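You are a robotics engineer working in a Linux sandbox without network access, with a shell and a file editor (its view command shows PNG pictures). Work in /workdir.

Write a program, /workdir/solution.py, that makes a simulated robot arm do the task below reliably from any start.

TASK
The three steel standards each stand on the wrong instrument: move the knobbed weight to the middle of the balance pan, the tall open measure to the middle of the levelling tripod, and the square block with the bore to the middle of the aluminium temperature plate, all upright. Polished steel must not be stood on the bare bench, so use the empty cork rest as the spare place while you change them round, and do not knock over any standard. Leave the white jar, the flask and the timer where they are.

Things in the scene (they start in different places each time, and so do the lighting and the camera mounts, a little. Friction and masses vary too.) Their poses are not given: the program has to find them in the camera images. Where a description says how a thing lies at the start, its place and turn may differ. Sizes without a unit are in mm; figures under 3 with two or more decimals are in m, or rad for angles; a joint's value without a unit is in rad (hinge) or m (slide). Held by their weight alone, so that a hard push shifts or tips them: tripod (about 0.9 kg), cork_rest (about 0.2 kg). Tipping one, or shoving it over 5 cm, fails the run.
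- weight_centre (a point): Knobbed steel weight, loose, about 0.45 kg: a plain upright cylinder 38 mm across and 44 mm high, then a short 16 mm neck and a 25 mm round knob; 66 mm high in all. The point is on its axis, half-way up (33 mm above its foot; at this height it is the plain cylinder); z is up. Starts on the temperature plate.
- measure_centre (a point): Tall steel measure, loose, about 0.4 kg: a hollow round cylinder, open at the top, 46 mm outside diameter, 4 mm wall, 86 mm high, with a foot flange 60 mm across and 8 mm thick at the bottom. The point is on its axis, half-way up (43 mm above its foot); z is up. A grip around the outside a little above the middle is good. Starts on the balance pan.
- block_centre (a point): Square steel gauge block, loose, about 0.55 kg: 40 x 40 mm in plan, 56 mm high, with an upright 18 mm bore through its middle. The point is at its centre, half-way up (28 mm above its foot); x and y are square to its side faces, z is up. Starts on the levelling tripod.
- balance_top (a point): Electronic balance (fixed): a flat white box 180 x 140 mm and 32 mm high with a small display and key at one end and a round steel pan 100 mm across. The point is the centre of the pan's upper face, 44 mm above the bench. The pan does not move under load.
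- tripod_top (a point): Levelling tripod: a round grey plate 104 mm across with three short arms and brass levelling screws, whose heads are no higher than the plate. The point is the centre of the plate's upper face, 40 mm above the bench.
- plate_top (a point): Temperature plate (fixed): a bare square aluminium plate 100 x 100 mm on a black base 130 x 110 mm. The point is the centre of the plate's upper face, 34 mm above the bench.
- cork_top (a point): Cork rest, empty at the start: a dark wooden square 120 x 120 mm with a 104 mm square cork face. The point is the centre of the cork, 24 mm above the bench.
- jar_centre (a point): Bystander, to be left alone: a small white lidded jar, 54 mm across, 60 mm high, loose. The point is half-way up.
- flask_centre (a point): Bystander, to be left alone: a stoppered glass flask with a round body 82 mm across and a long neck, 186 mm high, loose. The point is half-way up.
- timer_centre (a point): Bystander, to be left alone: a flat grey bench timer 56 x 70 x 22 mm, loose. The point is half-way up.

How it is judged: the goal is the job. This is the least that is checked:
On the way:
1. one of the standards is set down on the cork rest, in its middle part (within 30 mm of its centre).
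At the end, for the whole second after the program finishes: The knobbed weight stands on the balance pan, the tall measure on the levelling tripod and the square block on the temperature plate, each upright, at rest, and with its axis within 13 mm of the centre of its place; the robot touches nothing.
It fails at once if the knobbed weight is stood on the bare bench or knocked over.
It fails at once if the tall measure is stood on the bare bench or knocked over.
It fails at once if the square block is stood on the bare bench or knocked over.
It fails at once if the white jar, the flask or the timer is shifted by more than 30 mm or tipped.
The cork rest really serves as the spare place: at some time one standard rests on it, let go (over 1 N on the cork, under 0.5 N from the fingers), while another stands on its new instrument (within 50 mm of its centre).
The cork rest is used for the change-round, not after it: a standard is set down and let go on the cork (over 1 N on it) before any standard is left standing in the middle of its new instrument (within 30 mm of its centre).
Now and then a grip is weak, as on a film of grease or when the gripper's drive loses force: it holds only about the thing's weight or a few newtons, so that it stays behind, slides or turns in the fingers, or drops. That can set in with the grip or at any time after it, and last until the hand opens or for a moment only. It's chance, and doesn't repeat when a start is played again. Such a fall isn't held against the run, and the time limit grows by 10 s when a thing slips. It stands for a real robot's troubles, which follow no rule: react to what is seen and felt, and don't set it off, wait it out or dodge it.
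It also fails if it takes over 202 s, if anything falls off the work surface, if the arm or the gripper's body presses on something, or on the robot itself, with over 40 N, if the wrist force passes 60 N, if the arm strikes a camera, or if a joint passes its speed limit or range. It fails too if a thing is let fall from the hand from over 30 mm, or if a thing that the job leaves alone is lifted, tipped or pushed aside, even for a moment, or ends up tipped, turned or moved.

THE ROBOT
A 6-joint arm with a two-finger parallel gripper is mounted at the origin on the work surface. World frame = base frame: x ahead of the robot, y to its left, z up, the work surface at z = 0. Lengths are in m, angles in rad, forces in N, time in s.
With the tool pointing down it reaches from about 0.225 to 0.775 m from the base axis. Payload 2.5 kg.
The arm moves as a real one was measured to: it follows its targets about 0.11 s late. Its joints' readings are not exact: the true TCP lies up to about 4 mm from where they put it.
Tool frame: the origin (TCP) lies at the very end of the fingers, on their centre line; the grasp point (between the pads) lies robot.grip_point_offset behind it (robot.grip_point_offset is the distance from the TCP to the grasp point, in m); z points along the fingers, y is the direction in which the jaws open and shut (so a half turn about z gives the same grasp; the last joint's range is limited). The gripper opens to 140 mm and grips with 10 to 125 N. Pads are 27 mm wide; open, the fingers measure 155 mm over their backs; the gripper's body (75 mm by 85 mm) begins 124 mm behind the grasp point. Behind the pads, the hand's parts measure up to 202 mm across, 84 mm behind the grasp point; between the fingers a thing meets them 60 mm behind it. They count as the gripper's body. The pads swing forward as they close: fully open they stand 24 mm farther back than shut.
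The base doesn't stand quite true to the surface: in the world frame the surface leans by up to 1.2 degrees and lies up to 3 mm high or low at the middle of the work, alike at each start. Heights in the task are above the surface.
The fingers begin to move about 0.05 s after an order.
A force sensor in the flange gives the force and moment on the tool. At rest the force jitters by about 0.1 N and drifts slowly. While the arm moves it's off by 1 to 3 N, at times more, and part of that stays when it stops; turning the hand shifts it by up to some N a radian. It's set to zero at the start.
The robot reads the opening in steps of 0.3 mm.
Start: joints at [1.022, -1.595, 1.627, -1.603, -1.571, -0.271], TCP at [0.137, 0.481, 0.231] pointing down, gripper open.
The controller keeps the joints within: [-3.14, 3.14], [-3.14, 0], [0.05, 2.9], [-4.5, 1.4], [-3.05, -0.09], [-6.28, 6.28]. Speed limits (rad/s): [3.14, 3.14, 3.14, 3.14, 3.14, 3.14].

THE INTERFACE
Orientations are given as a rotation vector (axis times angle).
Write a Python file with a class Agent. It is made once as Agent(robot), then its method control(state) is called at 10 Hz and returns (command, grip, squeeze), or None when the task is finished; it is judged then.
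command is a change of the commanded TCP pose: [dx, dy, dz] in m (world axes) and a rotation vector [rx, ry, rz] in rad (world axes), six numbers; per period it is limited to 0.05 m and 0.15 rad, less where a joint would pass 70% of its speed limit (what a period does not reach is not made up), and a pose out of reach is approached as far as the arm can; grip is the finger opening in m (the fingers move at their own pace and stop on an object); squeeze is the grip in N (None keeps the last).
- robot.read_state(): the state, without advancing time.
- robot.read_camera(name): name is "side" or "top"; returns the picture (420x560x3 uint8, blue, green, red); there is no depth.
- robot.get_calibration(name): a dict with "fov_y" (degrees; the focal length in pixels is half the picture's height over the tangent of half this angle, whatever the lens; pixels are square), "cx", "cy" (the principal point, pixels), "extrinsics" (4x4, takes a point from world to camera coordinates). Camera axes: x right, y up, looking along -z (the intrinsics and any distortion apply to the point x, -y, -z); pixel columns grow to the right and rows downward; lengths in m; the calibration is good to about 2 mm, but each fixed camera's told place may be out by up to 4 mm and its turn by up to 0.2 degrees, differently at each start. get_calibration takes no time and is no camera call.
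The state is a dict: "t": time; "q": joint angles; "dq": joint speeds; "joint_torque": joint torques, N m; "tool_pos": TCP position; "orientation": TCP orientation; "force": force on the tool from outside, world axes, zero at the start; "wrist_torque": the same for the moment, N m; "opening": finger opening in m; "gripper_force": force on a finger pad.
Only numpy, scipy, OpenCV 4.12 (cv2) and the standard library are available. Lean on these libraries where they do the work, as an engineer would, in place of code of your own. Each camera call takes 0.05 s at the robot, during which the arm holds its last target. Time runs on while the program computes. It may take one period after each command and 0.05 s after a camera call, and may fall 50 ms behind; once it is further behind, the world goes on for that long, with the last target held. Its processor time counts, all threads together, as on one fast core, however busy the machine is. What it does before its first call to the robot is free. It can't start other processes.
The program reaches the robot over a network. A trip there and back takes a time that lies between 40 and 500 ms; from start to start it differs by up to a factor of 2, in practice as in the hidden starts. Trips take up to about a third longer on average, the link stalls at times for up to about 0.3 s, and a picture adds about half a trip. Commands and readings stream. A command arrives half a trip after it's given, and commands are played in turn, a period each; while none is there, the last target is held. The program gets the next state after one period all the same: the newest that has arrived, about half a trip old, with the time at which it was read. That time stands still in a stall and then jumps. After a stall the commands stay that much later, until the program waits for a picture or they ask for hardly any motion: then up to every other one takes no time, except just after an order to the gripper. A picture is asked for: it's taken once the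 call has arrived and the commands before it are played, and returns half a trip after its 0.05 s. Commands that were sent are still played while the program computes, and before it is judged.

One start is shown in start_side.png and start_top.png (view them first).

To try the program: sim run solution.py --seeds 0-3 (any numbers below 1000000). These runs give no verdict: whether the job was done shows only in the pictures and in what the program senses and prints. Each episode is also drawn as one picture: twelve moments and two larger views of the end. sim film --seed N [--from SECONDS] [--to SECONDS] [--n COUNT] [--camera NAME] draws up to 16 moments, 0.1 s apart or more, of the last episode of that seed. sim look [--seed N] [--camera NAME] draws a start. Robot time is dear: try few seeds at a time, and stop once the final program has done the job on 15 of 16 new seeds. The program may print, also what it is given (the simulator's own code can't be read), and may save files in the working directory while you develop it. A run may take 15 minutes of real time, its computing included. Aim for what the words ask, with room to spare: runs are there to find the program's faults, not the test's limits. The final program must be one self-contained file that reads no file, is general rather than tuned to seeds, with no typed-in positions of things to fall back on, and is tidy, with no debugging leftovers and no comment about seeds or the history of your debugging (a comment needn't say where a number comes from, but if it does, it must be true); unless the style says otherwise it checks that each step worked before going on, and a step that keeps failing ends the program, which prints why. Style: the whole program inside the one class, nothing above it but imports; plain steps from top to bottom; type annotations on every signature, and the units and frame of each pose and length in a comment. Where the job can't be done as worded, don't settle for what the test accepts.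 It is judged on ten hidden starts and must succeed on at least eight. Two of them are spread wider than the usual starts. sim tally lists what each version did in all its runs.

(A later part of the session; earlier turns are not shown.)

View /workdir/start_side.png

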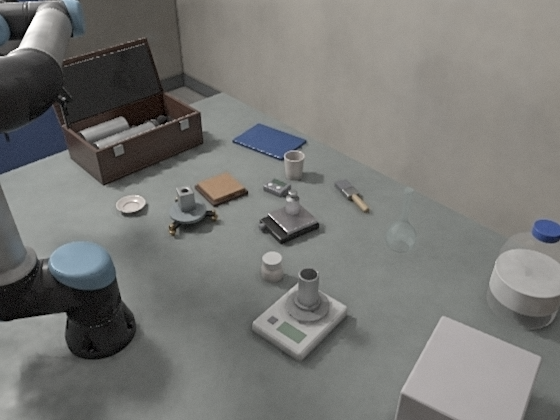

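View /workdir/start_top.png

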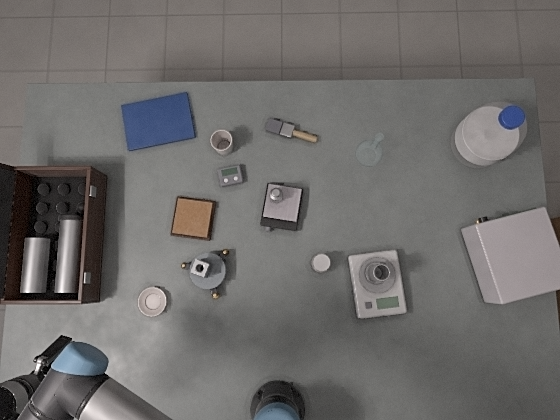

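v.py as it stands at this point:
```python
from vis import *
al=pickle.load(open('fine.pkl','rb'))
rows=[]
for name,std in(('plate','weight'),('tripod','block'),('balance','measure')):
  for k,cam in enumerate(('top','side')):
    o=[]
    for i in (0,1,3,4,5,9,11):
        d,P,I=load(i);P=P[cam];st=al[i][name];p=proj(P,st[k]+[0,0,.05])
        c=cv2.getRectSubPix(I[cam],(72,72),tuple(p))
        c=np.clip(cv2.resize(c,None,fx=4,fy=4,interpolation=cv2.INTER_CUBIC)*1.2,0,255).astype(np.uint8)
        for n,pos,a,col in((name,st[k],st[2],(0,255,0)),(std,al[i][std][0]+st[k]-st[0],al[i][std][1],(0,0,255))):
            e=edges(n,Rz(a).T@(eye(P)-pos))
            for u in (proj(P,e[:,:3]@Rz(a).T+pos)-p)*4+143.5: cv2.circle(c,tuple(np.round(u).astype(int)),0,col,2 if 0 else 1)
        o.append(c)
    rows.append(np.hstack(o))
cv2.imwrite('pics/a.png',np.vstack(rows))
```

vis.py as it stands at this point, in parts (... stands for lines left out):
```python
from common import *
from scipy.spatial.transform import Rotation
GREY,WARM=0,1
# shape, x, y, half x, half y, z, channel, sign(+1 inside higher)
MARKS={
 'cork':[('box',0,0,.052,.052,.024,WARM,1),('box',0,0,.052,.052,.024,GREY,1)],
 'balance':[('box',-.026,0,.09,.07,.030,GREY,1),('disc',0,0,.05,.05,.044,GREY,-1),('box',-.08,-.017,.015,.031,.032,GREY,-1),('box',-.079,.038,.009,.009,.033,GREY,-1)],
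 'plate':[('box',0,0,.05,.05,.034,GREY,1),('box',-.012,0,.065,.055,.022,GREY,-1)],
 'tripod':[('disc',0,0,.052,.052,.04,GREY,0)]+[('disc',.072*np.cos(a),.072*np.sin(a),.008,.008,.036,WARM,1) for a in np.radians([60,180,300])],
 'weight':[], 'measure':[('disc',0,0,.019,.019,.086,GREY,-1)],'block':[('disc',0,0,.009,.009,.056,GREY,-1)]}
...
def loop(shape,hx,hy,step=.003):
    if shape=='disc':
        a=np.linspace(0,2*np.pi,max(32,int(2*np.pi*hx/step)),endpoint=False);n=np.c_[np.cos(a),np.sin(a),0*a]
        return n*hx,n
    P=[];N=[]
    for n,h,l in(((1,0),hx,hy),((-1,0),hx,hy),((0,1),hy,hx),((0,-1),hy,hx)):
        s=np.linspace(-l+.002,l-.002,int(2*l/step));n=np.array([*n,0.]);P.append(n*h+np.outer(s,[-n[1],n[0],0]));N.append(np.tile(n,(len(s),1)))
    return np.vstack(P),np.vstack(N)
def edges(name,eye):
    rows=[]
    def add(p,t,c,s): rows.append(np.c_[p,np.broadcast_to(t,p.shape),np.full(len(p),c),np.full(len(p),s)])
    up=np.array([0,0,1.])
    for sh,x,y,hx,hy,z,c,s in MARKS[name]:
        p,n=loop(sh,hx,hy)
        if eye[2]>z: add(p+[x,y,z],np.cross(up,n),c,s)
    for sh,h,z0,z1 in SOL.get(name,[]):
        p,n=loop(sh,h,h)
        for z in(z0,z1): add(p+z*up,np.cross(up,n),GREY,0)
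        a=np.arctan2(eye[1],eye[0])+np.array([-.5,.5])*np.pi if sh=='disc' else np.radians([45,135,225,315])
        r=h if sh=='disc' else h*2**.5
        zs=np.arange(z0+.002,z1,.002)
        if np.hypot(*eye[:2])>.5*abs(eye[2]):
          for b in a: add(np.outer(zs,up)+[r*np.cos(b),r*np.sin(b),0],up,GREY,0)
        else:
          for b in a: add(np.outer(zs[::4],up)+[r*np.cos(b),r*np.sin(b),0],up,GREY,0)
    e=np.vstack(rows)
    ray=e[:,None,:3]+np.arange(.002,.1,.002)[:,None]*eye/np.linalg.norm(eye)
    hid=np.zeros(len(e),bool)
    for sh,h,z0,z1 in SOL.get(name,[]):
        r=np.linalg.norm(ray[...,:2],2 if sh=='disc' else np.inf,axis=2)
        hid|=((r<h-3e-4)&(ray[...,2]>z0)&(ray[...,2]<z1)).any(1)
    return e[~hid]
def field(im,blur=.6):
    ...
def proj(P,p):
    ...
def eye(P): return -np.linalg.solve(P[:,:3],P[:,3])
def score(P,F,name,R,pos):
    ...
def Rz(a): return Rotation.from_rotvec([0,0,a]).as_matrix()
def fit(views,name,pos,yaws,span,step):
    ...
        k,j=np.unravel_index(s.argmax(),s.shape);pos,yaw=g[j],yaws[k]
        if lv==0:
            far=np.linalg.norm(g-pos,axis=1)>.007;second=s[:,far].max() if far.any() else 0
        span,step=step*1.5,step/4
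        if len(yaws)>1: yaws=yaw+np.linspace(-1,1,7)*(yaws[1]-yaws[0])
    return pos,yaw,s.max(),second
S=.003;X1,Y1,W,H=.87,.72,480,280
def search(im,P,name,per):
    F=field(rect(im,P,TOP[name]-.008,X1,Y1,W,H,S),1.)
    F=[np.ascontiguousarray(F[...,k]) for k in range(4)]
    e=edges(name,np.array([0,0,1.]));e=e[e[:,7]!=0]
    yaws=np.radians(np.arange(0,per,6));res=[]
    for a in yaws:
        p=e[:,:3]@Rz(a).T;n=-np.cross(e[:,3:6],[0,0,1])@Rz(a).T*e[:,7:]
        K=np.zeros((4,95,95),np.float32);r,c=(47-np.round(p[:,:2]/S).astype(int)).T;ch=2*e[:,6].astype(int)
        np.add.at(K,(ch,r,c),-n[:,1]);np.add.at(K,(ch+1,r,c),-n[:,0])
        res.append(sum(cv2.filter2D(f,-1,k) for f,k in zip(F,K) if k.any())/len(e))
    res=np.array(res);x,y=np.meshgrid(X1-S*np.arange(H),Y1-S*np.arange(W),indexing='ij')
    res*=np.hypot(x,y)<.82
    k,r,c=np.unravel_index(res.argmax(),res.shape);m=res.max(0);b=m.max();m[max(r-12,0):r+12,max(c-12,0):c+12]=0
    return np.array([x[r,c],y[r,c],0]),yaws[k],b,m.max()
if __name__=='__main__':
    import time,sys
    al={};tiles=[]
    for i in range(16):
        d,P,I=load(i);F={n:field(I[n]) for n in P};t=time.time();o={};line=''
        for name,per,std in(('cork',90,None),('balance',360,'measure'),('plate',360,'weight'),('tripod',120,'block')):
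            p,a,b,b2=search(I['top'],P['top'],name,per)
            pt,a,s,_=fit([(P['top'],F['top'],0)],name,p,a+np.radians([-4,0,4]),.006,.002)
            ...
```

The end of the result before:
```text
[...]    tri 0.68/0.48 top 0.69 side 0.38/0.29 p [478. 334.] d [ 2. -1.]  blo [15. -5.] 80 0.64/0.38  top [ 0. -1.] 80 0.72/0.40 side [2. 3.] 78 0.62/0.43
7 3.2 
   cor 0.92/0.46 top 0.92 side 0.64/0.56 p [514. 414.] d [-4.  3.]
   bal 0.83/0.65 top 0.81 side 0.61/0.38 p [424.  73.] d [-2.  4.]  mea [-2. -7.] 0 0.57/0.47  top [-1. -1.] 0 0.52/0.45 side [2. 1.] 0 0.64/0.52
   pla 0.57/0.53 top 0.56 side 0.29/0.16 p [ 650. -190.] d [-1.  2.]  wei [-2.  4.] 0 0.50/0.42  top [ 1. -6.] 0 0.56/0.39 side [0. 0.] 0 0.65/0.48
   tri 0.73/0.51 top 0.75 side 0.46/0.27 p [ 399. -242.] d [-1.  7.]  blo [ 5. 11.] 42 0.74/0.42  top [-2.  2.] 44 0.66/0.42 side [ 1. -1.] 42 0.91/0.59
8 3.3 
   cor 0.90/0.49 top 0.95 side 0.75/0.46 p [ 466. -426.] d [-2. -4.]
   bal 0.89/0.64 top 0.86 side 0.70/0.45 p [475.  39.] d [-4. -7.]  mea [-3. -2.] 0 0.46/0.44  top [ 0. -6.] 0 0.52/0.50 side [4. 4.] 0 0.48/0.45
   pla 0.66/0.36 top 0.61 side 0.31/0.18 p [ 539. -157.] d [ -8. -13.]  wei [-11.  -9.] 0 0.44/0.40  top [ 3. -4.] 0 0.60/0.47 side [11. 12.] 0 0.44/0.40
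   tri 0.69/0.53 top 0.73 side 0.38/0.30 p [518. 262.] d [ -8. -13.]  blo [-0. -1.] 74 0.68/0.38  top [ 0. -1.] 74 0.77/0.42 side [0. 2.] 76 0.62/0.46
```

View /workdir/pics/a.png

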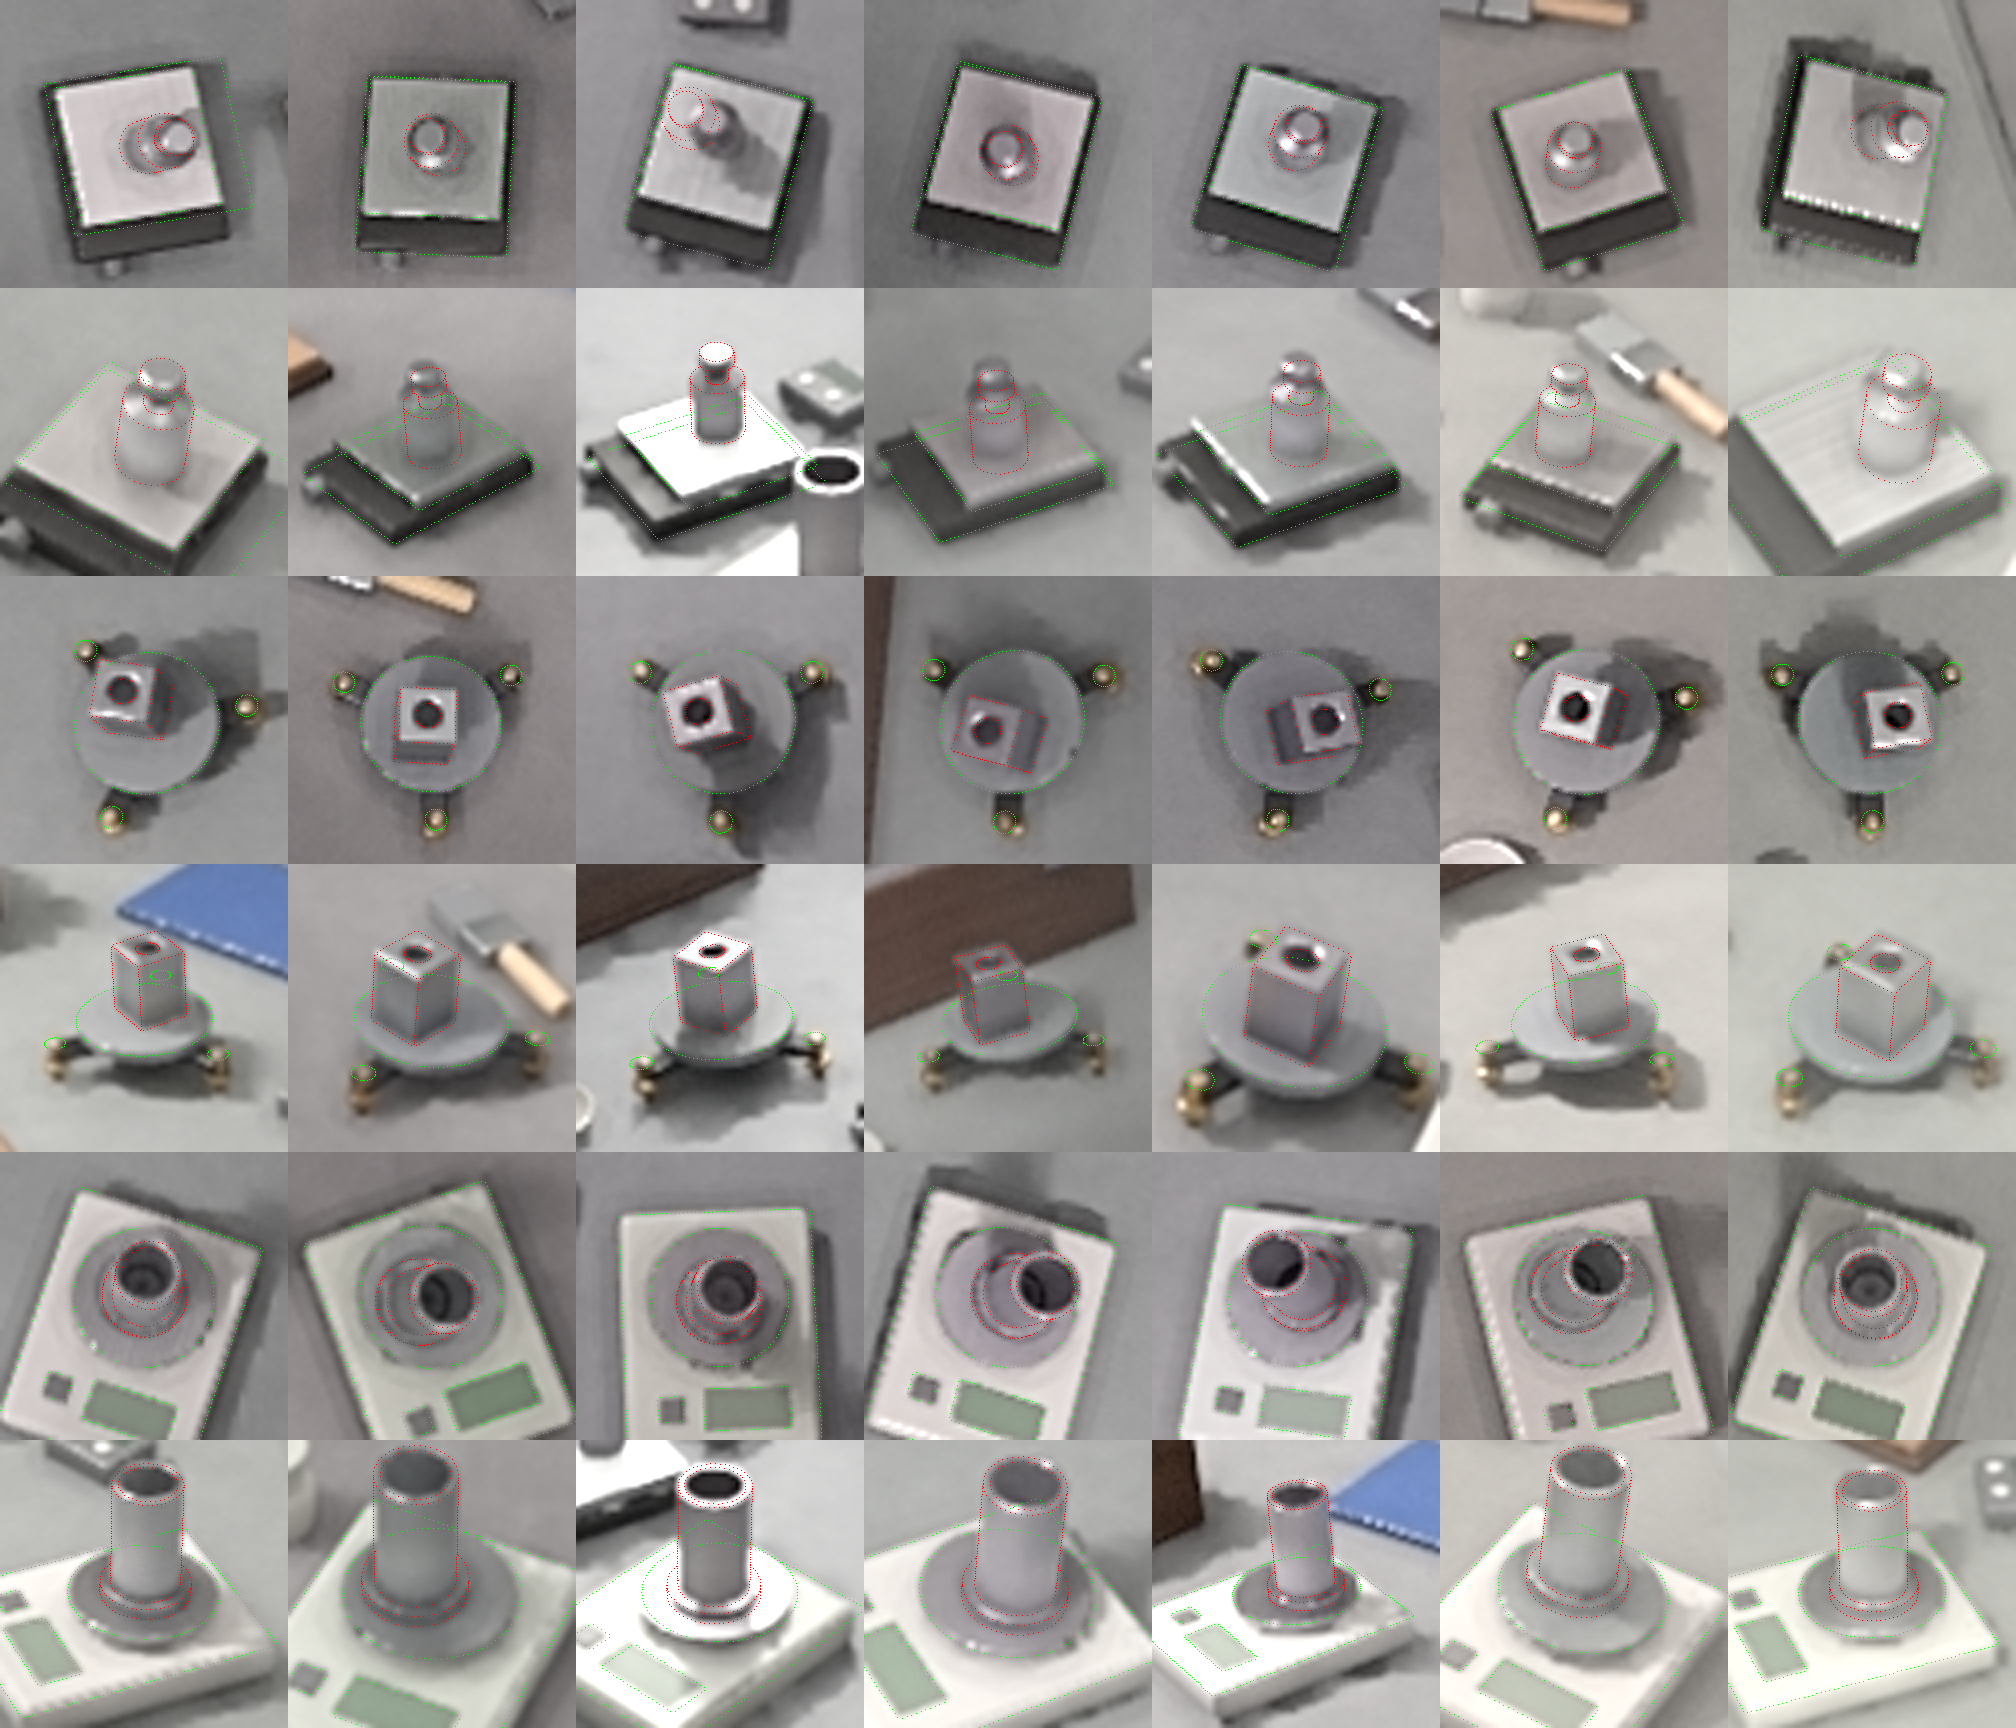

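```bash
cd /workdir; python3 - <<'E'
s=open('vis.py').read()
a=s.index('# shape, x');b=s.index('TOP=')
s=s[:a]+'''# shape, x, y, half x, half y, z0, z1 channel, sign(+1 inside higher)
PARTS={
 'cork':[('box',0,0,52,52,24,24,WARM,1),('box',0,0,52,52,24,24,GREY,1)],
 'balance':[('box',-26,0,90,70,2,31,GREY,1),('disc',0,0,50,50,40,44,GREY,-1),('box',-80,-17,15,31,32,32,GREY,-1),('box',-79,38,9,9,33,33,GREY,-1)],
 'plate':[('box',0,0,50,50,PZ,34,GREY,1),('box',-12,0,65,55,P0,PZ,GREY,-1)],
 'tripod':[('disc',0,0,52,52,32,40,GREY,0)]+[('disc',72*np.cos(a),72*np.sin(a),8,8,30,38,WARM,1) for a in np.radians([60,180,300])],
 'weight':[('disc',0,0,19,19,0,43,GREY,0),('disc',0,0,8,8,43,56,GREY,0),('disc',0,0,12,12,56,65,GREY,0)],
 'measure':[('disc',0,0,30,30,0,8,GREY,0),('disc',0,0,23,23,8,86,GREY,0),('disc',0,0,19,19,86,86,GREY,-1)],
 'block':[('box',0,0,20,20,0,56,GREY,0),('disc',0,0,9,9,56,56,GREY,-1)]}
'''.replace('PZ','24').replace('P0','2')+s[b:]
a=s.index('def edges');b=s.index('def field')
s=s[:a]+'''def edges(name,eye):
    rows=[];up=np.array([0,0,1.]);eye=eye/np.linalg.norm(eye)
    def add(p,t,c,s): rows.append(np.c_[p,np.broadcast_to(t,p.shape),np.full(len(p),c),np.broadcast_to(s,len(p))])
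    parts=[(sh,*(np.array(v)/1e3),c,s) for sh,*v,c,s in PARTS[name]]
    for sh,x,y,hx,hy,z0,z1,c,s in parts:
        p,n=loop(sh,hx,hy);t=np.cross(up,n);p=p+[x,y,0]
        tall=(z1-z0)*(n@eye)>.003
        add(p+z1*up,t,c,np.where(tall,0,s))
        if z1>z0:
            add(p[tall]+z0*up,t[tall],c,s) if s else add(p+z0*up,t,c,s)
            a=np.arctan2(eye[1],eye[0])
            feet=np.outer([-hx,hx],[-np.sin(a),np.cos(a),0]) if sh=='disc' else np.array([[i*hx,j*hy,0] for i in(-1,1) for j in(-1,1)])
            for f in feet: add(np.outer(np.arange(z0+.002,z1,.002/(np.hypot(*eye[:2])+1e-6)),up)+f+[x,y,0],up,c,0)
    e=np.vstack(rows)
    ray=e[:,None,:3]+np.arange(.002,.1,.002)[:,None]*eye
    hid=np.zeros(len(e),bool)
    for sh,x,y,hx,hy,z0,z1,c,s in parts:
        r=np.linalg.norm((ray[...,:2]-[x,y])/[hx-3e-4,hy-3e-4],2 if sh=='disc' else np.inf,axis=2)
        hid|=((r<1)&(ray[...,2]>z0)&(ray[...,2]<z1)).any(1)
    return e[~hid]
'''+s[b:]
s=s.replace("res*=np.hypot(x,y)<.82","res*=np.hypot(x,y)<.82\n    for q in taken: res*=np.hypot(x-q[0],y-q[1])>.09").replace("def search(im,P,name,per)","def search(im,P,name,per,taken)").replace("P['top'],name,per)","P['top'],name,per,[v[0] for v in o.values()])")
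s=s.replace("            pt,a,s,_=fit([(P['top'],F['top'],0)],name,p,a+np.radians([-4,0,4]),.006,.002)","            pt,a,s,_=max((fit([(P['top'],F['top'],0)],name,p,a+k+np.radians([-4,0,4]),.006,.002) for k in (np.arange(4)*np.pi/2 if name=='plate' else [0])),key=lambda r:r[2])")
s=s.replace("('plate',360,'weight'),('tripod',120,'block')","('tripod',120,'block'),('plate',360,'weight')")
open('vis.py','w').write(s)
E
python3 vis.py > o.txt; grep pla o.txt; grep tri o.txt; grep bal o.txt;python3 v.py
cat > pl.py <<'E'
from vis import *
al=pickle.load(open('fine.pkl','rb'))
A=[];b=[]
for i in range(16):
    d,P,I=load(i);r=[]
    for n in TOP:
        u=[proj(P[c],al[i][n][k]+[0,0,TOP[n]]) for k,c in enumerate(('top','side'))]
        X=cv2.triangulatePoints(P['top'],P['side'],u[0],u[1]).ravel();X=X[:3]/X[3]
        r.append((X[2]-TOP[n])*1e3);A.append([1,X[0]-.5,X[1]]);b.append(r[-1])
    print(i,np.round(r,1))
A=np.array(A);b=np.array(b);print(b.reshape(16,4).mean(0))
from scipy.optimize import least_squares
print(least_squares(lambda p:A@p-b,[0,0,0],loss='soft_l1').x)
E
python3 pl.py
```

View /workdir/pics/a.png

```text
   pla 0.48/0.36 top 0.69 side 0.30/0.29 p [ 468. -421.] d [-4. -2.]  wei [-2. -8.] 0 0.50/0.42  top [ 2. -1.] 0 0.60/0.47 side [5. 4.] 0 0.43/0.40
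   pla 0.59/0.34 top 0.64 side 0.43/0.38 p [522. 169.] d [  7. -10.]  wei [-4. -6.] 0 0.43/0.32  top [2. 3.] 0 0.52/0.47 side [-2.  1.] 0 0.40/0.30
   pla 0.64/0.39 top 0.64 side 0.66/0.53 p [492. 108.] d [-1.  7.]  wei [14. -6.] 0 0.55/0.38  top [1. 0.] 0 0.47/0.41 side [-0. -1.] 0 0.63/0.49
   pla 0.64/0.33 top 0.62 side 0.40/0.39 p [545.  96.] d [ 0. -1.]  wei [10.  6.] 0 0.57/0.51  top [3. 0.] 0 0.60/0.49 side [-2. -2.] 0 0.65/0.50
   pla 0.72/0.35 top 0.73 side 0.52/0.50 p [474. 100.] d [-1.  1.]  wei [-9. -2.] 0 0.51/0.43  top [0. 0.] 0 0.59/0.50 side [0. 0.] 0 0.42/0.39
   pla 0.70/0.36 top 0.65 side 0.47/0.40 p [ 637. -133.] d [9. 4.]  wei [1. 1.] 0 0.39/0.36  top [ 1. -3.] 0 0.45/0.37 side [-9. -9.] 0 0.37/0.36
   pla 0.68/0.34 top 0.71 side 0.43/0.39 p [ 628. -106.] d [14.  6.]  wei [-15.   6.] 0 0.45/0.40  top [ 6. -1.] 0 0.60/0.49 side [-3. -4.] 0 0.47/0.41
   pla 0.57/0.33 top 0.61 side 0.37/0.35 p [ 649. -190.] d [-22.   1.]  wei [ 0. -3.] 0 0.44/0.39  top [-0.  1.] 0 0.56/0.39 side [20.  9.] 0 0.64/0.44
   pla 0.66/0.36 top 0.65 side 0.43/0.37 p [ 540. -157.] d [-1. -3.]  wei [-10. -12.] 0 0.44/0.39  top [ 1. -1.] 0 0.59/0.47 side [2. 4.] 0 0.43/0.40
   pla 0.61/0.34 top 0.59 side 0.40/0.40 p [706. -93.] d [-13.   1.]  wei [-10.  12.] 0 0.39/0.38  top [-1.  1.] 0 0.45/0.42 side [5. 3.] 0 0.45/0.37
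   pla 0.75/0.36 top 0.76 side 0.51/0.44 p [455.  63.] d [ 3. 10.]  wei [8. 5.] 0 0.47/0.38  top [ 0. -1.] 0 0.57/0.42 side [0. 1.] 0 0.37/0.36
   pla 0.50/0.37 top 0.51 side 0.54/0.39 p [ 376. -455.] d [10.  4.]  wei [  5. -11.] 0 0.41/0.34  top [ 0. -1.] 0 0.46/0.38 side [-2.  1.] 0 0.39/0.36
   pla 0.53/0.33 top 0.53 side 0.39/0.31 p [ 562. -319.] d [6. 7.]  wei [-21.  -4.] 0 0.45/0.42  top [ 4. -4.] 0 0.67/0.47 side [-0.  0.] 0 0.43/0.34
   pla 0.66/0.35 top 0.68 side 0.63/0.49 p [ 479. -121.] d [-6.  1.]  wei [-16.  -6.] 0 0.50/0.36  top [-1.  1.] 0 0.47/0.46 side [ 0. -2.] 0 0.55/0.42
   pla 0.65/0.32 top 0.74 side 0.48/0.39 p [424.  98.] d [3. 1.]  wei [4. 6.] 0 0.48/0.38  top [1. 1.] 0 0.58/0.42 side [-4. -6.] 0 0.45/0.40
   pla 0.48/0.34 top 0.55 side 0.43/0.35 p [ 566. -205.] d [7. 2.]  wei [  8. -17.] 0 0.47/0.38  top [1. 0.] 0 0.71/0.61 side [-6.  1.] 0 0.38/0.33
   tri 0.77/0.55 top 0.71 side 0.36/0.30 p [624. 264.] d [-10.  -8.]  blo [10.  5.] 82 0.72/0.42  top [0. 0.] 82 0.74/0.40 side [ 0. -1.] 82 0.71/0.51
   tri 0.69/0.50 top 0.80 side 0.38/0.27 p [ 699. -134.] d [ -1. -13.]  blo [-10.   7.] 86 0.78/0.39  top [0. 0.] 84 0.84/0.37 side [0. 1.] -2 0.73/0.47
   tri 0.79/0.57 top 0.79 side 0.35/0.31 p [626. 350.] d [-2.  7.]  blo [0. 4.] 46 0.74/0.47  top [0. 0.] 46 0.77/0.44 side [ 0. -1.] 48 0.72/0.54
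   tri 0.81/0.55 top 0.64 side 0.29/0.25 p [470. 300.] d [-5. -7.]  blo [0. 4.] 18 0.73/0.41  top [0. 1.] 16 0.70/0.40 side [0. 0.] 18 0.77/0.49
   tri 0.74/0.52 top 0.71 side 0.35/0.30 p [472. 408.] d [-6.  0.]  blo [-13.  -3.] 76 0.64/0.35  top [0. 1.] 76 0.67/0.37 side [ 0. -2.] 78 0.65/0.45
   tri 0.73/0.52 top 0.66 side 0.44/0.31 p [ 530. -421.] d [5. 1.]  blo [-8. -4.] 10 0.75/0.35  top [ 0. -1.] 10 0.79/0.36 side [1. 1.] 10 0.72/0.42
   tri 0.68/0.48 top 0.64 side 0.37/0.29 p [478. 334.] d [3. 2.]  blo [15. -6.] 80 0.66/0.42  top [0. 1.] 80 0.71/0.40 side [1. 1.] 78 0.62/0.46
   tri 0.73/0.51 top 0.73 side 0.42/0.31 p [ 399. -243.] d [-1.  8.]  blo [ 5. 11.] 44 0.72/0.38  top [-2.  2.] 44 0.68/0.42 side [-1. -1.] 42 0.91/0.55
   tri 0.69/0.53 top 0.72 side 0.36/0.29 p [518. 263.] d [ -6. -11.]  blo [-1. -1.] 74 0.68/0.36  top [ 1. -1.] 74 0.76/0.42 side [-1.  0.] 76 0.62/0.46
   tri 0.81/0.56 top 0.74 side 0.34/0.26 p [449. 254.] d [-13.   1.]  blo [ 4. -5.] 74 0.71/0.41  top [1. 1.] 74 0.79/0.38 side [-1. -1.] 74 0.64/0.44
   tri 0.75/0.55 top 0.80 side 0.42/0.29 p [ 489. -272.] d [-1.  6.]  blo [-5. -6.] 24 0.75/0.38  top [-1.  1.] 22 0.85/0.42 side [ 1. -1.] 22 0.70/0.42
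   tri 0.72/0.51 top 0.65 side 0.46/0.38 p [ 522. -210.] d [6. 5.]  blo [ -4. -11.] 10 0.66/0.33  top [-1.  1.] 8 0.76/0.39 side [ 0. -1.] 10 0.63/0.34
   tri 0.77/0.57 top 0.73 side 0.27/0.22 p [602. 349.] d [-10.   1.]  blo [2. 3.] 50 0.75/0.44  top [0. 1.] 48 0.86/0.48 side [-1. -1.] 50 0.65/0.50
   tri 0.79/0.53 top 0.80 side 0.45/0.35 p [510.  86.] d [-8. -2.]  blo [11.  9.] 12 0.74/0.40  top [0. 1.] 12 0.85/0.46 side [-0. -1.] 10 0.65/0.36
   tri 0.80/0.57 top 0.71 side 0.43/0.30 p [ 613. -295.] d [ 0. -3.]  blo [-4.  8.] 32 0.73/0.36  top [0. 0.] 36 0.80/0.41 side [-0.  0.] 32 0.68/0.42
   tri 0.76/0.54 top 0.76 side 0.38/0.30 p [396. 226.] d [-3. -6.]  blo [7. 5.] 76 0.74/0.42  top [1. 0.] 76 0.88/0.45 side [-1. -1.] 76 0.62/0.44
   bal 0.89/0.67 top 0.90 side 0.45/0.36 p [548. -72.] d [-5. -1.]  mea [2. 1.] 0 0.48/0.46  top [0. 6.] 0 0.57/0.47 side [-4. -5.] 0 0.50/0.49
   bal 0.86/0.68 top 0.78 side 0.43/0.35 p [ 365. -272.] d [  2. -11.]  mea [-5.  9.] 0 0.50/0.41  top [-1.  1.] 0 0.53/0.47 side [ 1. -2.] 0 0.56/0.50
   bal 0.93/0.69 top 0.85 side 0.44/0.28 p [ 660. -162.] d [0. 8.]  mea [6. 2.] 0 0.47/0.43  top [-2.  3.] 0 0.52/0.48 side [-1. -1.] 0 0.45/0.39
   bal 0.85/0.59 top 0.87 side 0.21/0.20 p [489. -82.] d [23.  8.]  mea [-26.  -9.] 0 0.42/0.32  top [22. 10.] 0 0.56/0.43 side [-1. -1.] 0 0.61/0.43
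   bal 0.89/0.68 top 0.79 side 0.40/0.30 p [ 440. -339.] d [ 1. -1.]  mea [ 1. -4.] 0 0.60/0.44  top [0. 0.] 0 0.60/0.47 side [0. 0.] 0 0.60/0.53
   bal 0.85/0.58 top 0.76 side 0.40/0.33 p [608. 318.] d [2. 6.]  mea [ 4. -7.] 0 0.48/0.39  top [-2.  0.] 0 0.48/0.40 side [1. 1.] 0 0.51/0.39
   bal 0.91/0.61 top 0.87 side 0.39/0.30 p [578. 147.] d [6. 4.]  mea [-8. -2.] 0 0.48/0.44  top [-1.  1.] 0 0.48/0.41 side [6. 7.] 0 0.50/0.48
   bal 0.83/0.65 top 0.80 side 0.45/0.32 p [424.  73.] d [-2.  4.]  mea [-2. -7.] 0 0.57/0.45  top [-1.  0.] 0 0.53/0.44 side [1. 1.] 0 0.63/0.51
   bal 0.89/0.64 top 0.84 side 0.40/0.35 p [475.  39.] d [-4. -8.]  mea [-3. -2.] 0 0.47/0.43  top [0. 1.] 0 0.51/0.51 side [5. 5.] 0 0.47/0.45
   bal 0.86/0.65 top 0.71 side 0.38/0.30 p [ 529. -314.] d [-8.  3.]  mea [4. 8.] 0 0.50/0.45  top [-2.  1.] 0 0.48/0.46 side [ 0. -1.] 0 0.54/0.45
   bal 0.91/0.63 top 0.91 side 0.47/0.34 p [ 626. -124.] d [1. 7.]  mea [-4.  7.] 0 0.50/0.43  top [ 0. -1.] 0 0.48/0.43 side [0. 1.] 0 0.52/0.49
   bal 0.89/0.64 top 0.83 side 0.49/0.36 p [484.  14.] d [6. 3.]  mea [-1. -2.] 0 0.48/0.44  top [-1.  6.] 0 0.55/0.50 side [6. 8.] 0 0.52/0.46
   bal 0.83/0.63 top 0.75 side 0.52/0.47 p [446. 215.] d [-7.  9.]  mea [6. 5.] 0 0.47/0.40  top [-1. -1.] 0 0.54/0.46 side [-2. -7.] 0 0.45/0.39
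   bal 0.80/0.62 top 0.63 side 0.39/0.26 p [ 576. -406.] d [-4.  2.]  mea [9. 1.] 0 0.52/0.46  top [1. 1.] 0 0.52/0.48 side [-6. -4.] 0 0.54/0.51
   bal 0.69/0.59 top 0.65 side 0.43/0.31 p [616. -98.] d [-0. -4.]  mea [-2.  0.] 0 0.54/0.42  top [1. 2.] 0 0.54/0.42 side [ 1. -1.] 0 0.56/0.50
   bal 0.76/0.67 top 0.61 side 0.43/0.38 p [615. -15.] d [-4. -4.]  mea [0. 8.] 0 0.49/0.43  top [0. 1.] 0 0.53/0.44 side [-1. -1.] 0 0.48/0.43
0 [-8.3 -3.  -3.  -9.3]
1 [-12.3  -7.4  -3.6  -9.9]
2 [5.4 6.1 4.7 3.7]
3 [ 0.6 15.8 -0.7 -6.7]
4 [-2.2  0.1  0.3 -2.4]
5 [1.9 4.3 6.6 3.3]
6 [ 3.8  4.7 10.2  2.4]
7 [ 0.4  2.  -9.3  5.6]
8 [-4.  -7.5 -2.7 -9.8]
9 [-3.8 -1.7 -5.2 -5.4]
10 [2.2 5.5 8.2 4.3]
11 [0.8 4.6 8.3 6.3]
12 [-1.2  2.5  7.6 -4. ]
13 [-7.1 -0.6 -2.1 -5.8]
14 [-6.  -3.   1.9 -1.8]
15 [-7.7 -4.4  4.5 -5.8]
[-2.33420514  1.13244601  1.5959741  -2.2033788 ]
[ -0.46741377 -15.61336113  -5.25228549]
```

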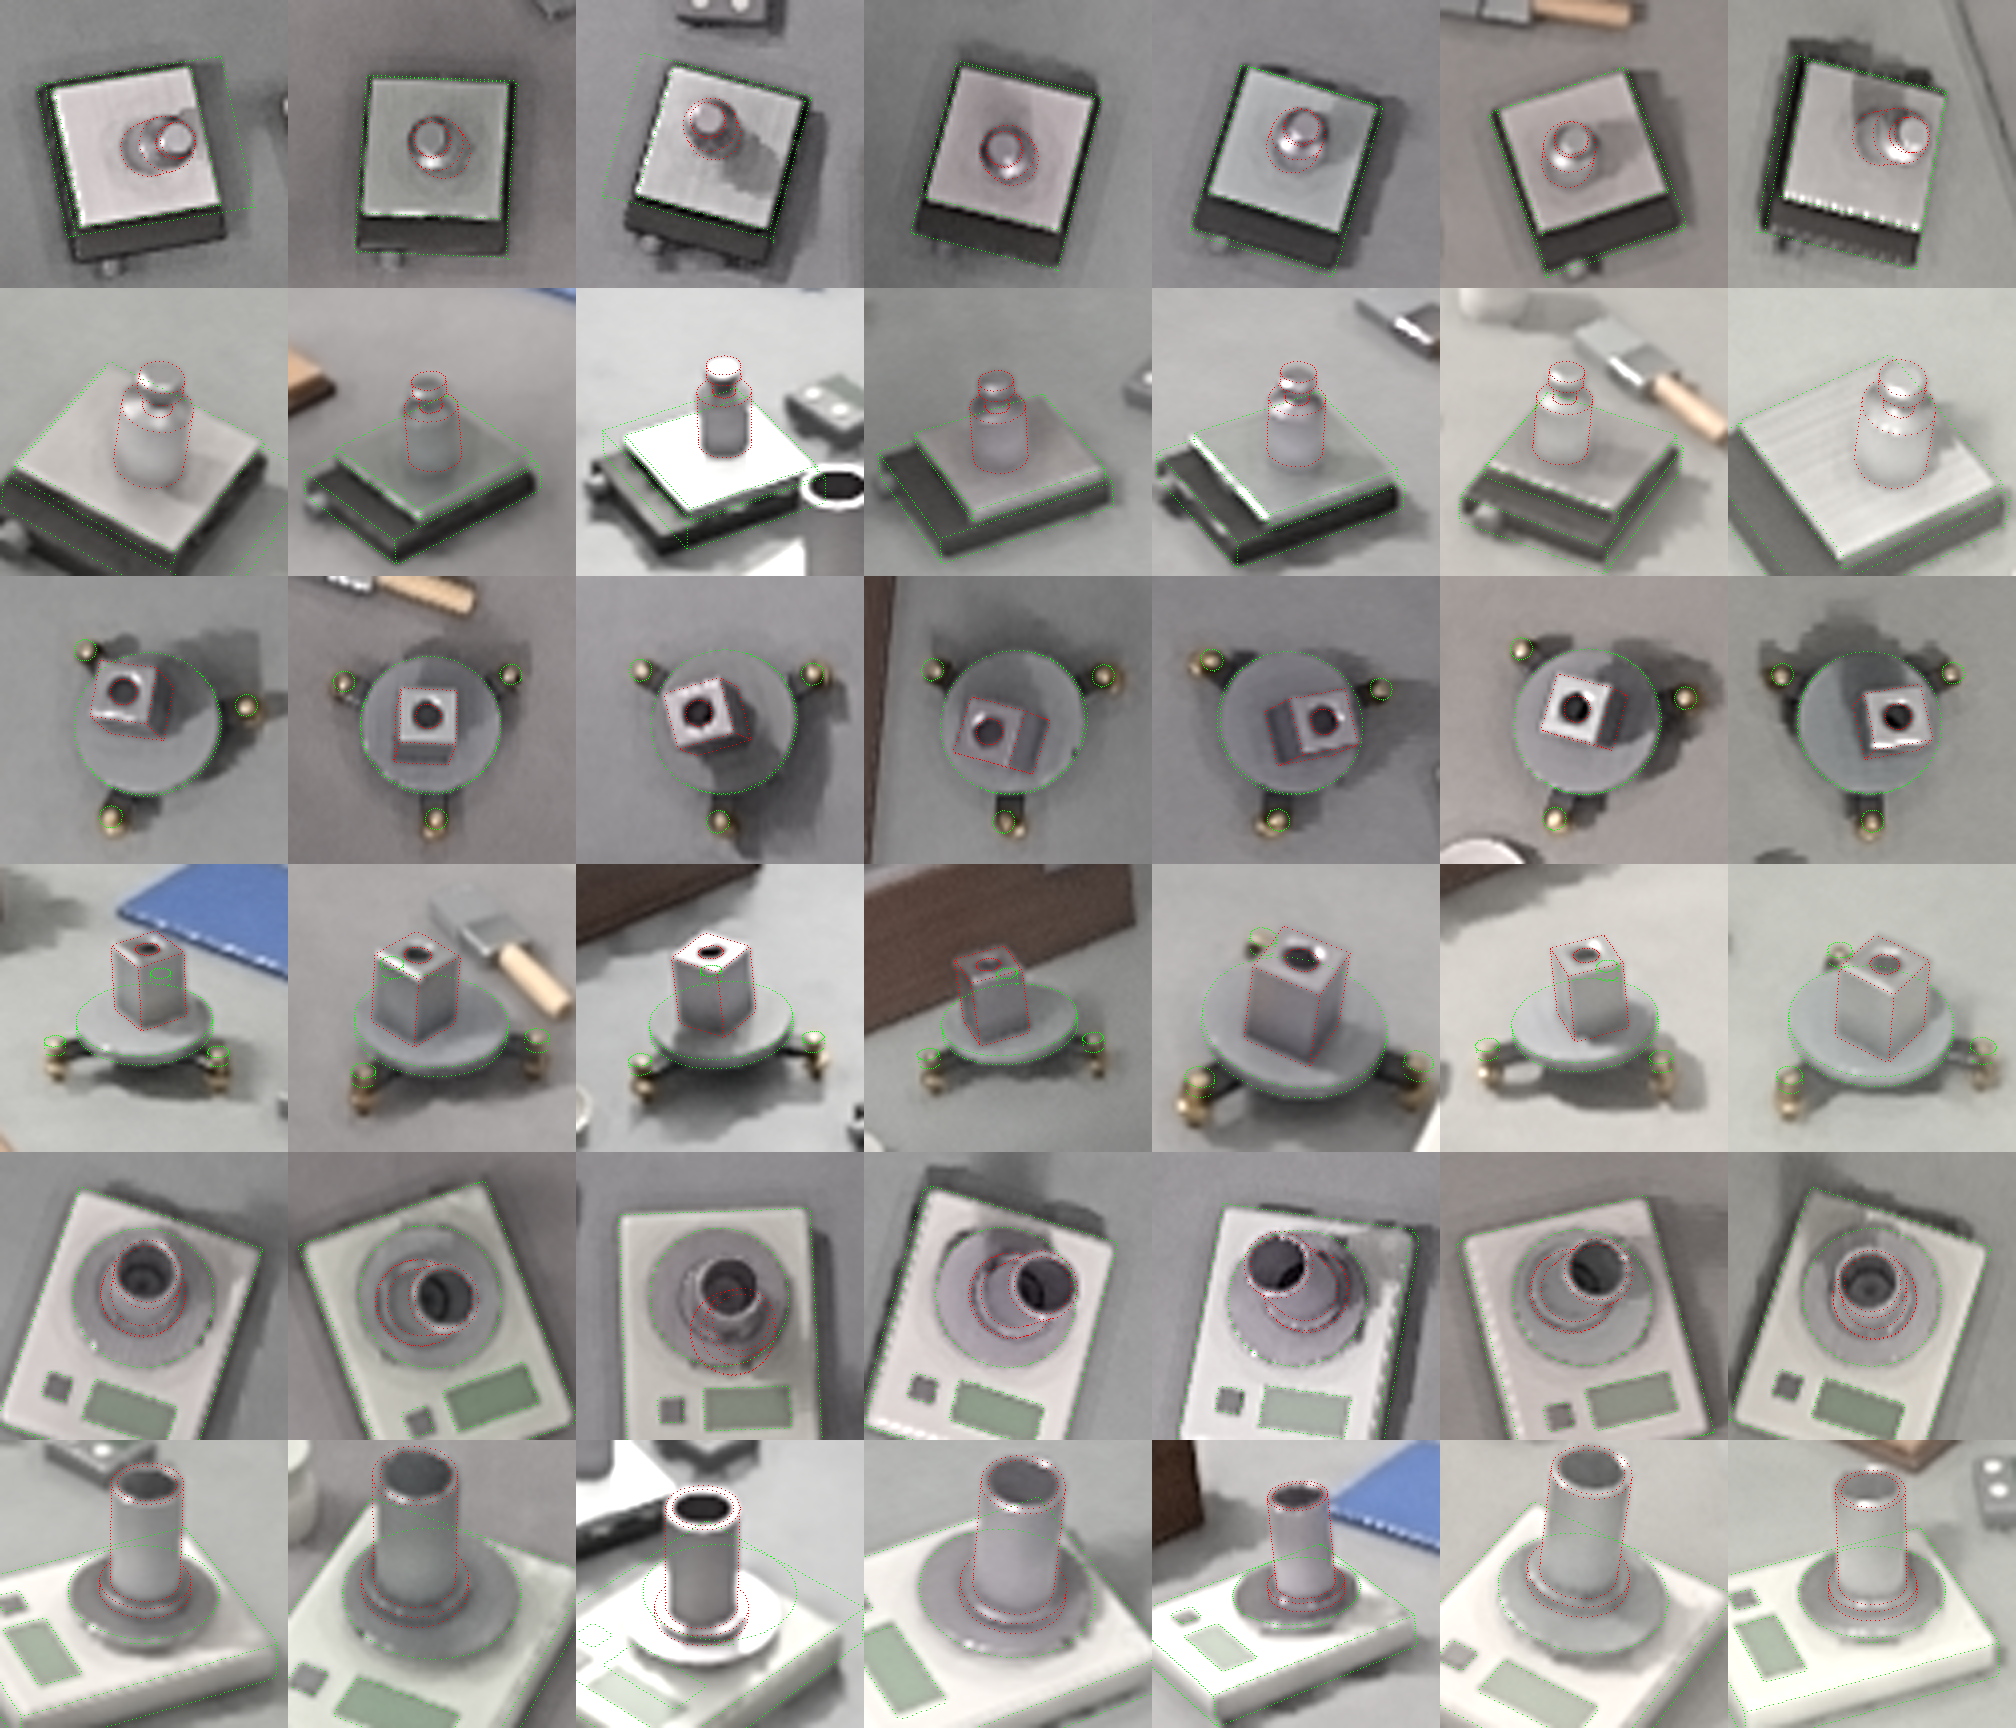

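```bash
cd /workdir; cat > tune.py <<'E'
import vis,sys
from vis import *
al=pickle.load(open('fine.pkl','rb'))
PARTS['balance']=[('box',-26,0,90,70,30,30,GREY,1),('disc',0,0,50,50,44,44,GREY,-1),('box',-80,-17,15,31,32,32,GREY,-1),('box',-79,38,9,9,33,33,GREY,-1)]
co=pickle.load(open('coarse.pkl','rb'))
D=[]
for i in range(16):
    d,P,I=load(i);F={n:field(I[n]) for n in P};o={};A=[];ds=[]
    for n in('cork','balance','tripod'):
        pt,a,_,_=fit([(P['top'],F['top'],0)],n,al[i][n][0],al[i][n][2]+np.radians([-2,0,2]),.004,.002);o[n]=(pt,a)
    u=np.arange(-.024,.024,.001);g=np.stack(np.meshgrid(u,u,[0]),-1).reshape(-1,3)
    v=np.array([.66,.75,0])
    lean=lambda p:v*1.3*(-.014*(p[0]-.5)-.005*p[1])
    s=sum(score(P['side'],F['side'],n,Rz(o[n][1]),o[n][0]+g+lean(o[n][0])) for n in o);sh=g[s.argmax()]
    a=al[i]['plate'][2];a=(a+np.pi/4)%(np.pi/2)-np.pi/4;o['plate']=(al[i]['plate'][0],a)
    for n,st in(('weight','plate'),('measure','balance'),('block','tripod')):
        o[n]=fit([(P['top'],F['top'],0),(P['side'],F['side'],sh+lean(o[st][0]))],n,o[st][0]+[0,0,TOP[st]],[al[i][n][1]],.026,.002)[:2]
    D.append((P,F,o,{n:sh+lean(o[n][0]) for n in o}))
u=np.arange(-.003,.0031,.001);g=np.stack(np.meshgrid(u,u,[0]),-1).reshape(-1,3)
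def total(n): return np.mean([(score(P['top'],F['top'],n,Rz(o[n][1]),o[n][0]+g)+score(P['side'],F['side'],n,Rz(o[n][1]),o[n][0]+g+sh[n])).max()/2 for P,F,o,sh in D])
def scan(n,label,f,vals):
    keep=PARTS[n];r=[]
    for v in vals: PARTS[n]=f(v);r.append(total(n))
    PARTS[n]=keep;print(n,label,' '.join('%s:%.2f'%(v,x) for v,x in zip(vals,r)),flush=True)
# single-loop maps: radius x height
def amap(n,shape,x,y,rs,zs,sg,asp=0):
    print(n,shape,'sign',sg,'rows z, cols r',rs)
    keep=PARTS[n]
    for z in zs:
        r=[]
        for h in rs:
            PARTS[n]=[(shape,x,y,h+asp,h,z,z,GREY,sg)]
            r.append([np.mean([score(P[c],F[c],n,Rz(o[n][1]),o[n][0][None]+(sh[n] if c=='side' else 0))[0] for P,F,o,sh in D]) for c in('top','side')])
        r=np.array(r)*100;print('%3d'%z,' '.join('%3d'%x for x in r[:,0]),' | ',' '.join('%3d'%x for x in r[:,1]))
    PARTS[n]=keep
amap('plate','box',0,0,list(range(46,56)),range(22,40,2),1)
amap('plate','box',-12,0,list(range(50,60)),range(0,32,3),-1,10)
amap('weight','disc',0,0,list(range(6,23,1)),range(0,72,4),1)
amap('measure','disc',0,0,list(range(16,34,1)),[0,4,8,12,78,82,86,90],1)
print({n:total(n) for n in PARTS})
E
python3 tune.py
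```

```text
plate box sign 1 rows z, cols r [46, 47, 48, 49, 50, 51, 52, 53, 54, 55]
 22  46  66  83  93  94  83  61  31   0 -26  |   22  17  10   3  -1  -6  -9 -12 -13 -13
 24  47  68  87  97  98  86  62  30  -2 -30  |   29  25  20  15   9   3  -2  -6  -9 -11
 26  48  71  90 101 101  88  63  29  -5 -33  |   33  32  30  26  20  14   7   1  -3  -8
 28  49  73  92 103 103  89  62  27  -8 -36  |   34  37  37  35  31  25  18  10   3  -2
 30  51  75  94 105 103  89  61  25 -10 -38  |   32  38  41  41  39  33  27  19  11   4
 32  53  77  96 105 103  87  59  23 -12 -39  |   27  35  40  43  42  39  33  26  18  11
 34  54  78  96 104 101  84  55  20 -13 -39  |   17  26  33  39  41  40  36  31  24  17
 36  56  78  95 102  97  80  51  17 -14 -39  |    6  13  21  28  33  35  35  32  28  22
 38  58  78  93  99  93  75  47  15 -14 -37  |   -3   1   6  13  20  25  28  29  28  25
plate box sign -1 rows z, cols r [50, 51, 52, 53, 54, 55, 56, 57, 58, 59]
  0 -17 -11  -6  -1   2   4   6   8  11  14  |   27  25  23  21  18  16  14  13  13  13
  3 -23 -17 -11  -4   0   5   8  11  15  18  |   27  28  28  26  24  21  18  16  15  14
  6 -30 -24 -16  -8   0   5  11  15  19  22  |   18  24  27  29  29  28  25  23  20  18
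  9 -36 -30 -22 -11  -1   7  14  20  24  26  |    0   9  17  24  28  30  31  30  28  25
 12 -43 -37 -27 -15  -2   8  18  25  29  31  |  -17  -8   0  10  18  25  29  31  31  30
 15 -51 -45 -33 -19  -3  11  23  31  35  35  |  -26 -21 -14  -5   3  11  18  23  26  28
 18 -58 -52 -39 -21  -2  15  29  37  40  39  |  -26 -24 -20 -16 -10  -3   2   8  14  18
 21 -65 -59 -44 -23  -1  19  34  42  45  43  |  -24 -23 -23 -21 -19 -15 -11  -5   0   4
 24 -71 -64 -48 -24   1  24  40  47  48  45  |  -23 -25 -26 -26 -26 -23 -20 -16 -11  -6
 27 -76 -68 -49 -23   4  29  45  51  51  47  |  -24 -26 -29 -30 -30 -29 -26 -22 -18 -13
 30 -78 -69 -49 -21   8  33  49  54  53  47  |  -26 -27 -28 -29 -30 -29 -27 -25 -22 -18
weight disc sign 1 rows z, cols r [6, 7, 8, 9, 10, 11, 12, 13, 14, 15, 16, 17, 18, 19, 20, 21, 22]
  0 -14 -14 -12 -10  -6  -3   0   0  -1  -6 -12 -21 -31 -40 -48 -55 -59  |    1   3   5   7   8   7   5   2  -3 -11 -20 -29 -36 -42 -45 -46 -45
  4 -16 -16 -15 -12  -8  -4   0   1   1  -1  -6 -15 -26 -36 -47 -55 -61  |   14  17  20  23  24  25  25  23  19  13   6  -2 -11 -20 -28 -34 -38
  8 -17 -17 -16 -13  -9  -4   0   2   3   2  -2 -10 -21 -33 -44 -55 -61  |   14  18  21  23  25  26  27  26  24  21  16  11   5  -1  -8 -15 -22
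 12 -18 -18 -16 -14 -10  -5   0   3   5   4   0  -7 -17 -29 -42 -53 -61  |    0   2   5   9  12  15  17  18  18  15  12   8   4   0  -3  -7 -11
 16 -17 -17 -16 -14 -10  -5   0   3   6   5   1  -5 -15 -28 -41 -52 -61  |  -15 -13 -11  -8  -6  -3  -1   0   0   0  -2  -4  -5  -7  -8  -9 -10
 20 -14 -15 -15 -13 -10  -5   0   4   7   6   2  -5 -16 -28 -40 -51 -60  |  -20 -20 -22 -22 -23 -23 -22 -21 -20 -20 -19 -18 -17 -16 -14 -11  -8
 24 -11 -12 -12 -11  -8  -4   1   5   7   6   2  -6 -18 -30 -41 -51 -58  |  -25 -27 -29 -30 -30 -29 -29 -28 -28 -27 -26 -25 -23 -19 -16 -11  -8
 28  -6  -8  -8  -8  -6  -2   2   6   8   6   0  -9 -22 -34 -44 -52 -57  |  -22 -22 -22 -21 -20 -19 -18 -18 -18 -19 -20 -21 -20 -19 -17 -14 -12
 32  -1  -2  -3  -4  -2   0   4   7   8   4  -3 -14 -27 -38 -48 -53 -55  |    1   3   4   5   5   4   3   0  -2  -6 -11 -15 -18 -20 -22 -23 -24
 36   3   3   2   2   2   4   6   8   6   0  -9 -21 -33 -43 -51 -54 -53  |   16  19  21  23  24  23  21  16  10   2  -5 -14 -22 -29 -35 -39 -41
 40   7   8   9   9  10  10   9   8   3  -5 -16 -29 -39 -48 -52 -53 -50  |   -2   0   2   5   8  10  10   9   5  -1 -10 -20 -30 -39 -45 -48 -49
 44   9  13  17  18  19  17  14   7  -1 -13 -26 -37 -46 -51 -52 -50 -45  |  -40 -39 -36 -33 -30 -28 -27 -26 -27 -29 -32 -34 -36 -38 -37 -35 -33
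 48  10  17  24  28  29  25  17   5  -8 -24 -37 -46 -51 -52 -50 -46 -40  |  -65 -67 -67 -66 -63 -61 -60 -58 -56 -53 -50 -46 -41 -35 -28 -21 -16
 52  10  20  30  37  38  32  20   2 -17 -34 -46 -53 -54 -51 -46 -41 -35  |  -50 -55 -58 -60 -61 -61 -61 -60 -58 -55 -52 -47 -43 -38 -32 -26 -21
 56  10  23  36  44  44  36  20  -2 -24 -42 -53 -57 -55 -49 -43 -37 -31  |    1   0  -4 -10 -17 -25 -33 -39 -43 -46 -47 -46 -44 -42 -39 -36 -32
 60  10  25  39  47  46  36  17  -6 -30 -47 -56 -58 -54 -47 -40 -34 -28  |   34  37  36  32  24  13   0 -11 -21 -30 -35 -38 -39 -39 -37 -35 -32
 64  12  26  38  45  42  31  12 -10 -32 -48 -55 -57 -53 -46 -38 -32 -26  |    6  14  21  24  24  20  12   4  -3 -10 -15 -18 -20 -20 -20 -20 -21
 68  14  25  33  37  34  23   5 -13 -31 -45 -52 -54 -50 -44 -37 -31 -25  |  -22 -21 -19 -16 -13 -10  -7  -5  -3  -1   0   1   1   0   0  -2  -4
measure disc sign 1 rows z, cols r [16, 17, 18, 19, 20, 21, 22, 23, 24, 25, 26, 27, 28, 29, 30, 31, 32, 33]
  0   9   6  -1 -12 -22 -30 -34 -32 -26 -20 -17 -18 -24 -33 -44 -53 -60 -64  |  -20 -17 -13  -8  -4   0   1   1   0  -5 -13 -21 -29 -36 -41 -44 -45 -45
  4  10   6  -1 -13 -25 -34 -38 -36 -29 -20 -14 -13 -17 -27 -39 -52 -61 -66  |  -10 -14 -18 -19 -19 -16 -12  -6   0   6  10  10   6  -1 -12 -24 -35 -43
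  8   8   4  -4 -14 -26 -35 -39 -38 -31 -22 -14 -10 -13 -21 -34 -48 -60 -67  |   18  14   9   2  -4 -10 -15 -19 -18 -14  -8   0   6   9   8   2  -7 -19
 12   3  -1  -8 -16 -25 -32 -36 -36 -32 -24 -16 -11 -11 -17 -29 -44 -58 -67  |   27  29  30  29  27  22  16   7  -1 -10 -17 -21 -22 -19 -15 -11 -10 -11
 78 -74 -75 -71 -64 -54 -43 -33 -25 -18 -12  -9  -7  -8  -9 -12 -16 -22 -27  |    0   0  -4 -11 -19 -30 -40 -48 -54 -57 -57 -55 -52 -48 -44 -40 -36 -33
 82 -79 -84 -83 -76 -63 -47 -32 -21 -13  -8  -6  -6  -7  -9 -12 -17 -22 -26  |  -41 -37 -34 -33 -34 -37 -43 -48 -52 -53 -51 -47 -41 -35 -30 -25 -21 -17
 86 -83 -92 -94 -86 -71 -51 -31 -17  -8  -4  -3  -4  -7 -10 -13 -17 -22 -25  |  -96 -98 -94 -85 -72 -58 -45 -35 -28 -23 -19 -16 -14 -12 -10  -9  -9  -8
 90 -86 -98 -101 -93 -76 -54 -32 -15  -5  -1  -1  -3  -7 -11 -15 -18 -22 -24  |  -94 -98 -98 -93 -83 -71 -58 -44 -30 -19 -10  -4   0   0   0   0  -1  -2
{'cork': np.float64(0.8055043789428842), 'balance': np.float64(0.7291931881227001), 'plate': np.float64(0.5285500433035424), 'tripod': np.float64(0.5420723140344694), 'weight': np.float64(0.4815764033660851), 'measure': np.float64(0.5051969667501455), 'block': np.float64(0.7058726664351662)}
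```

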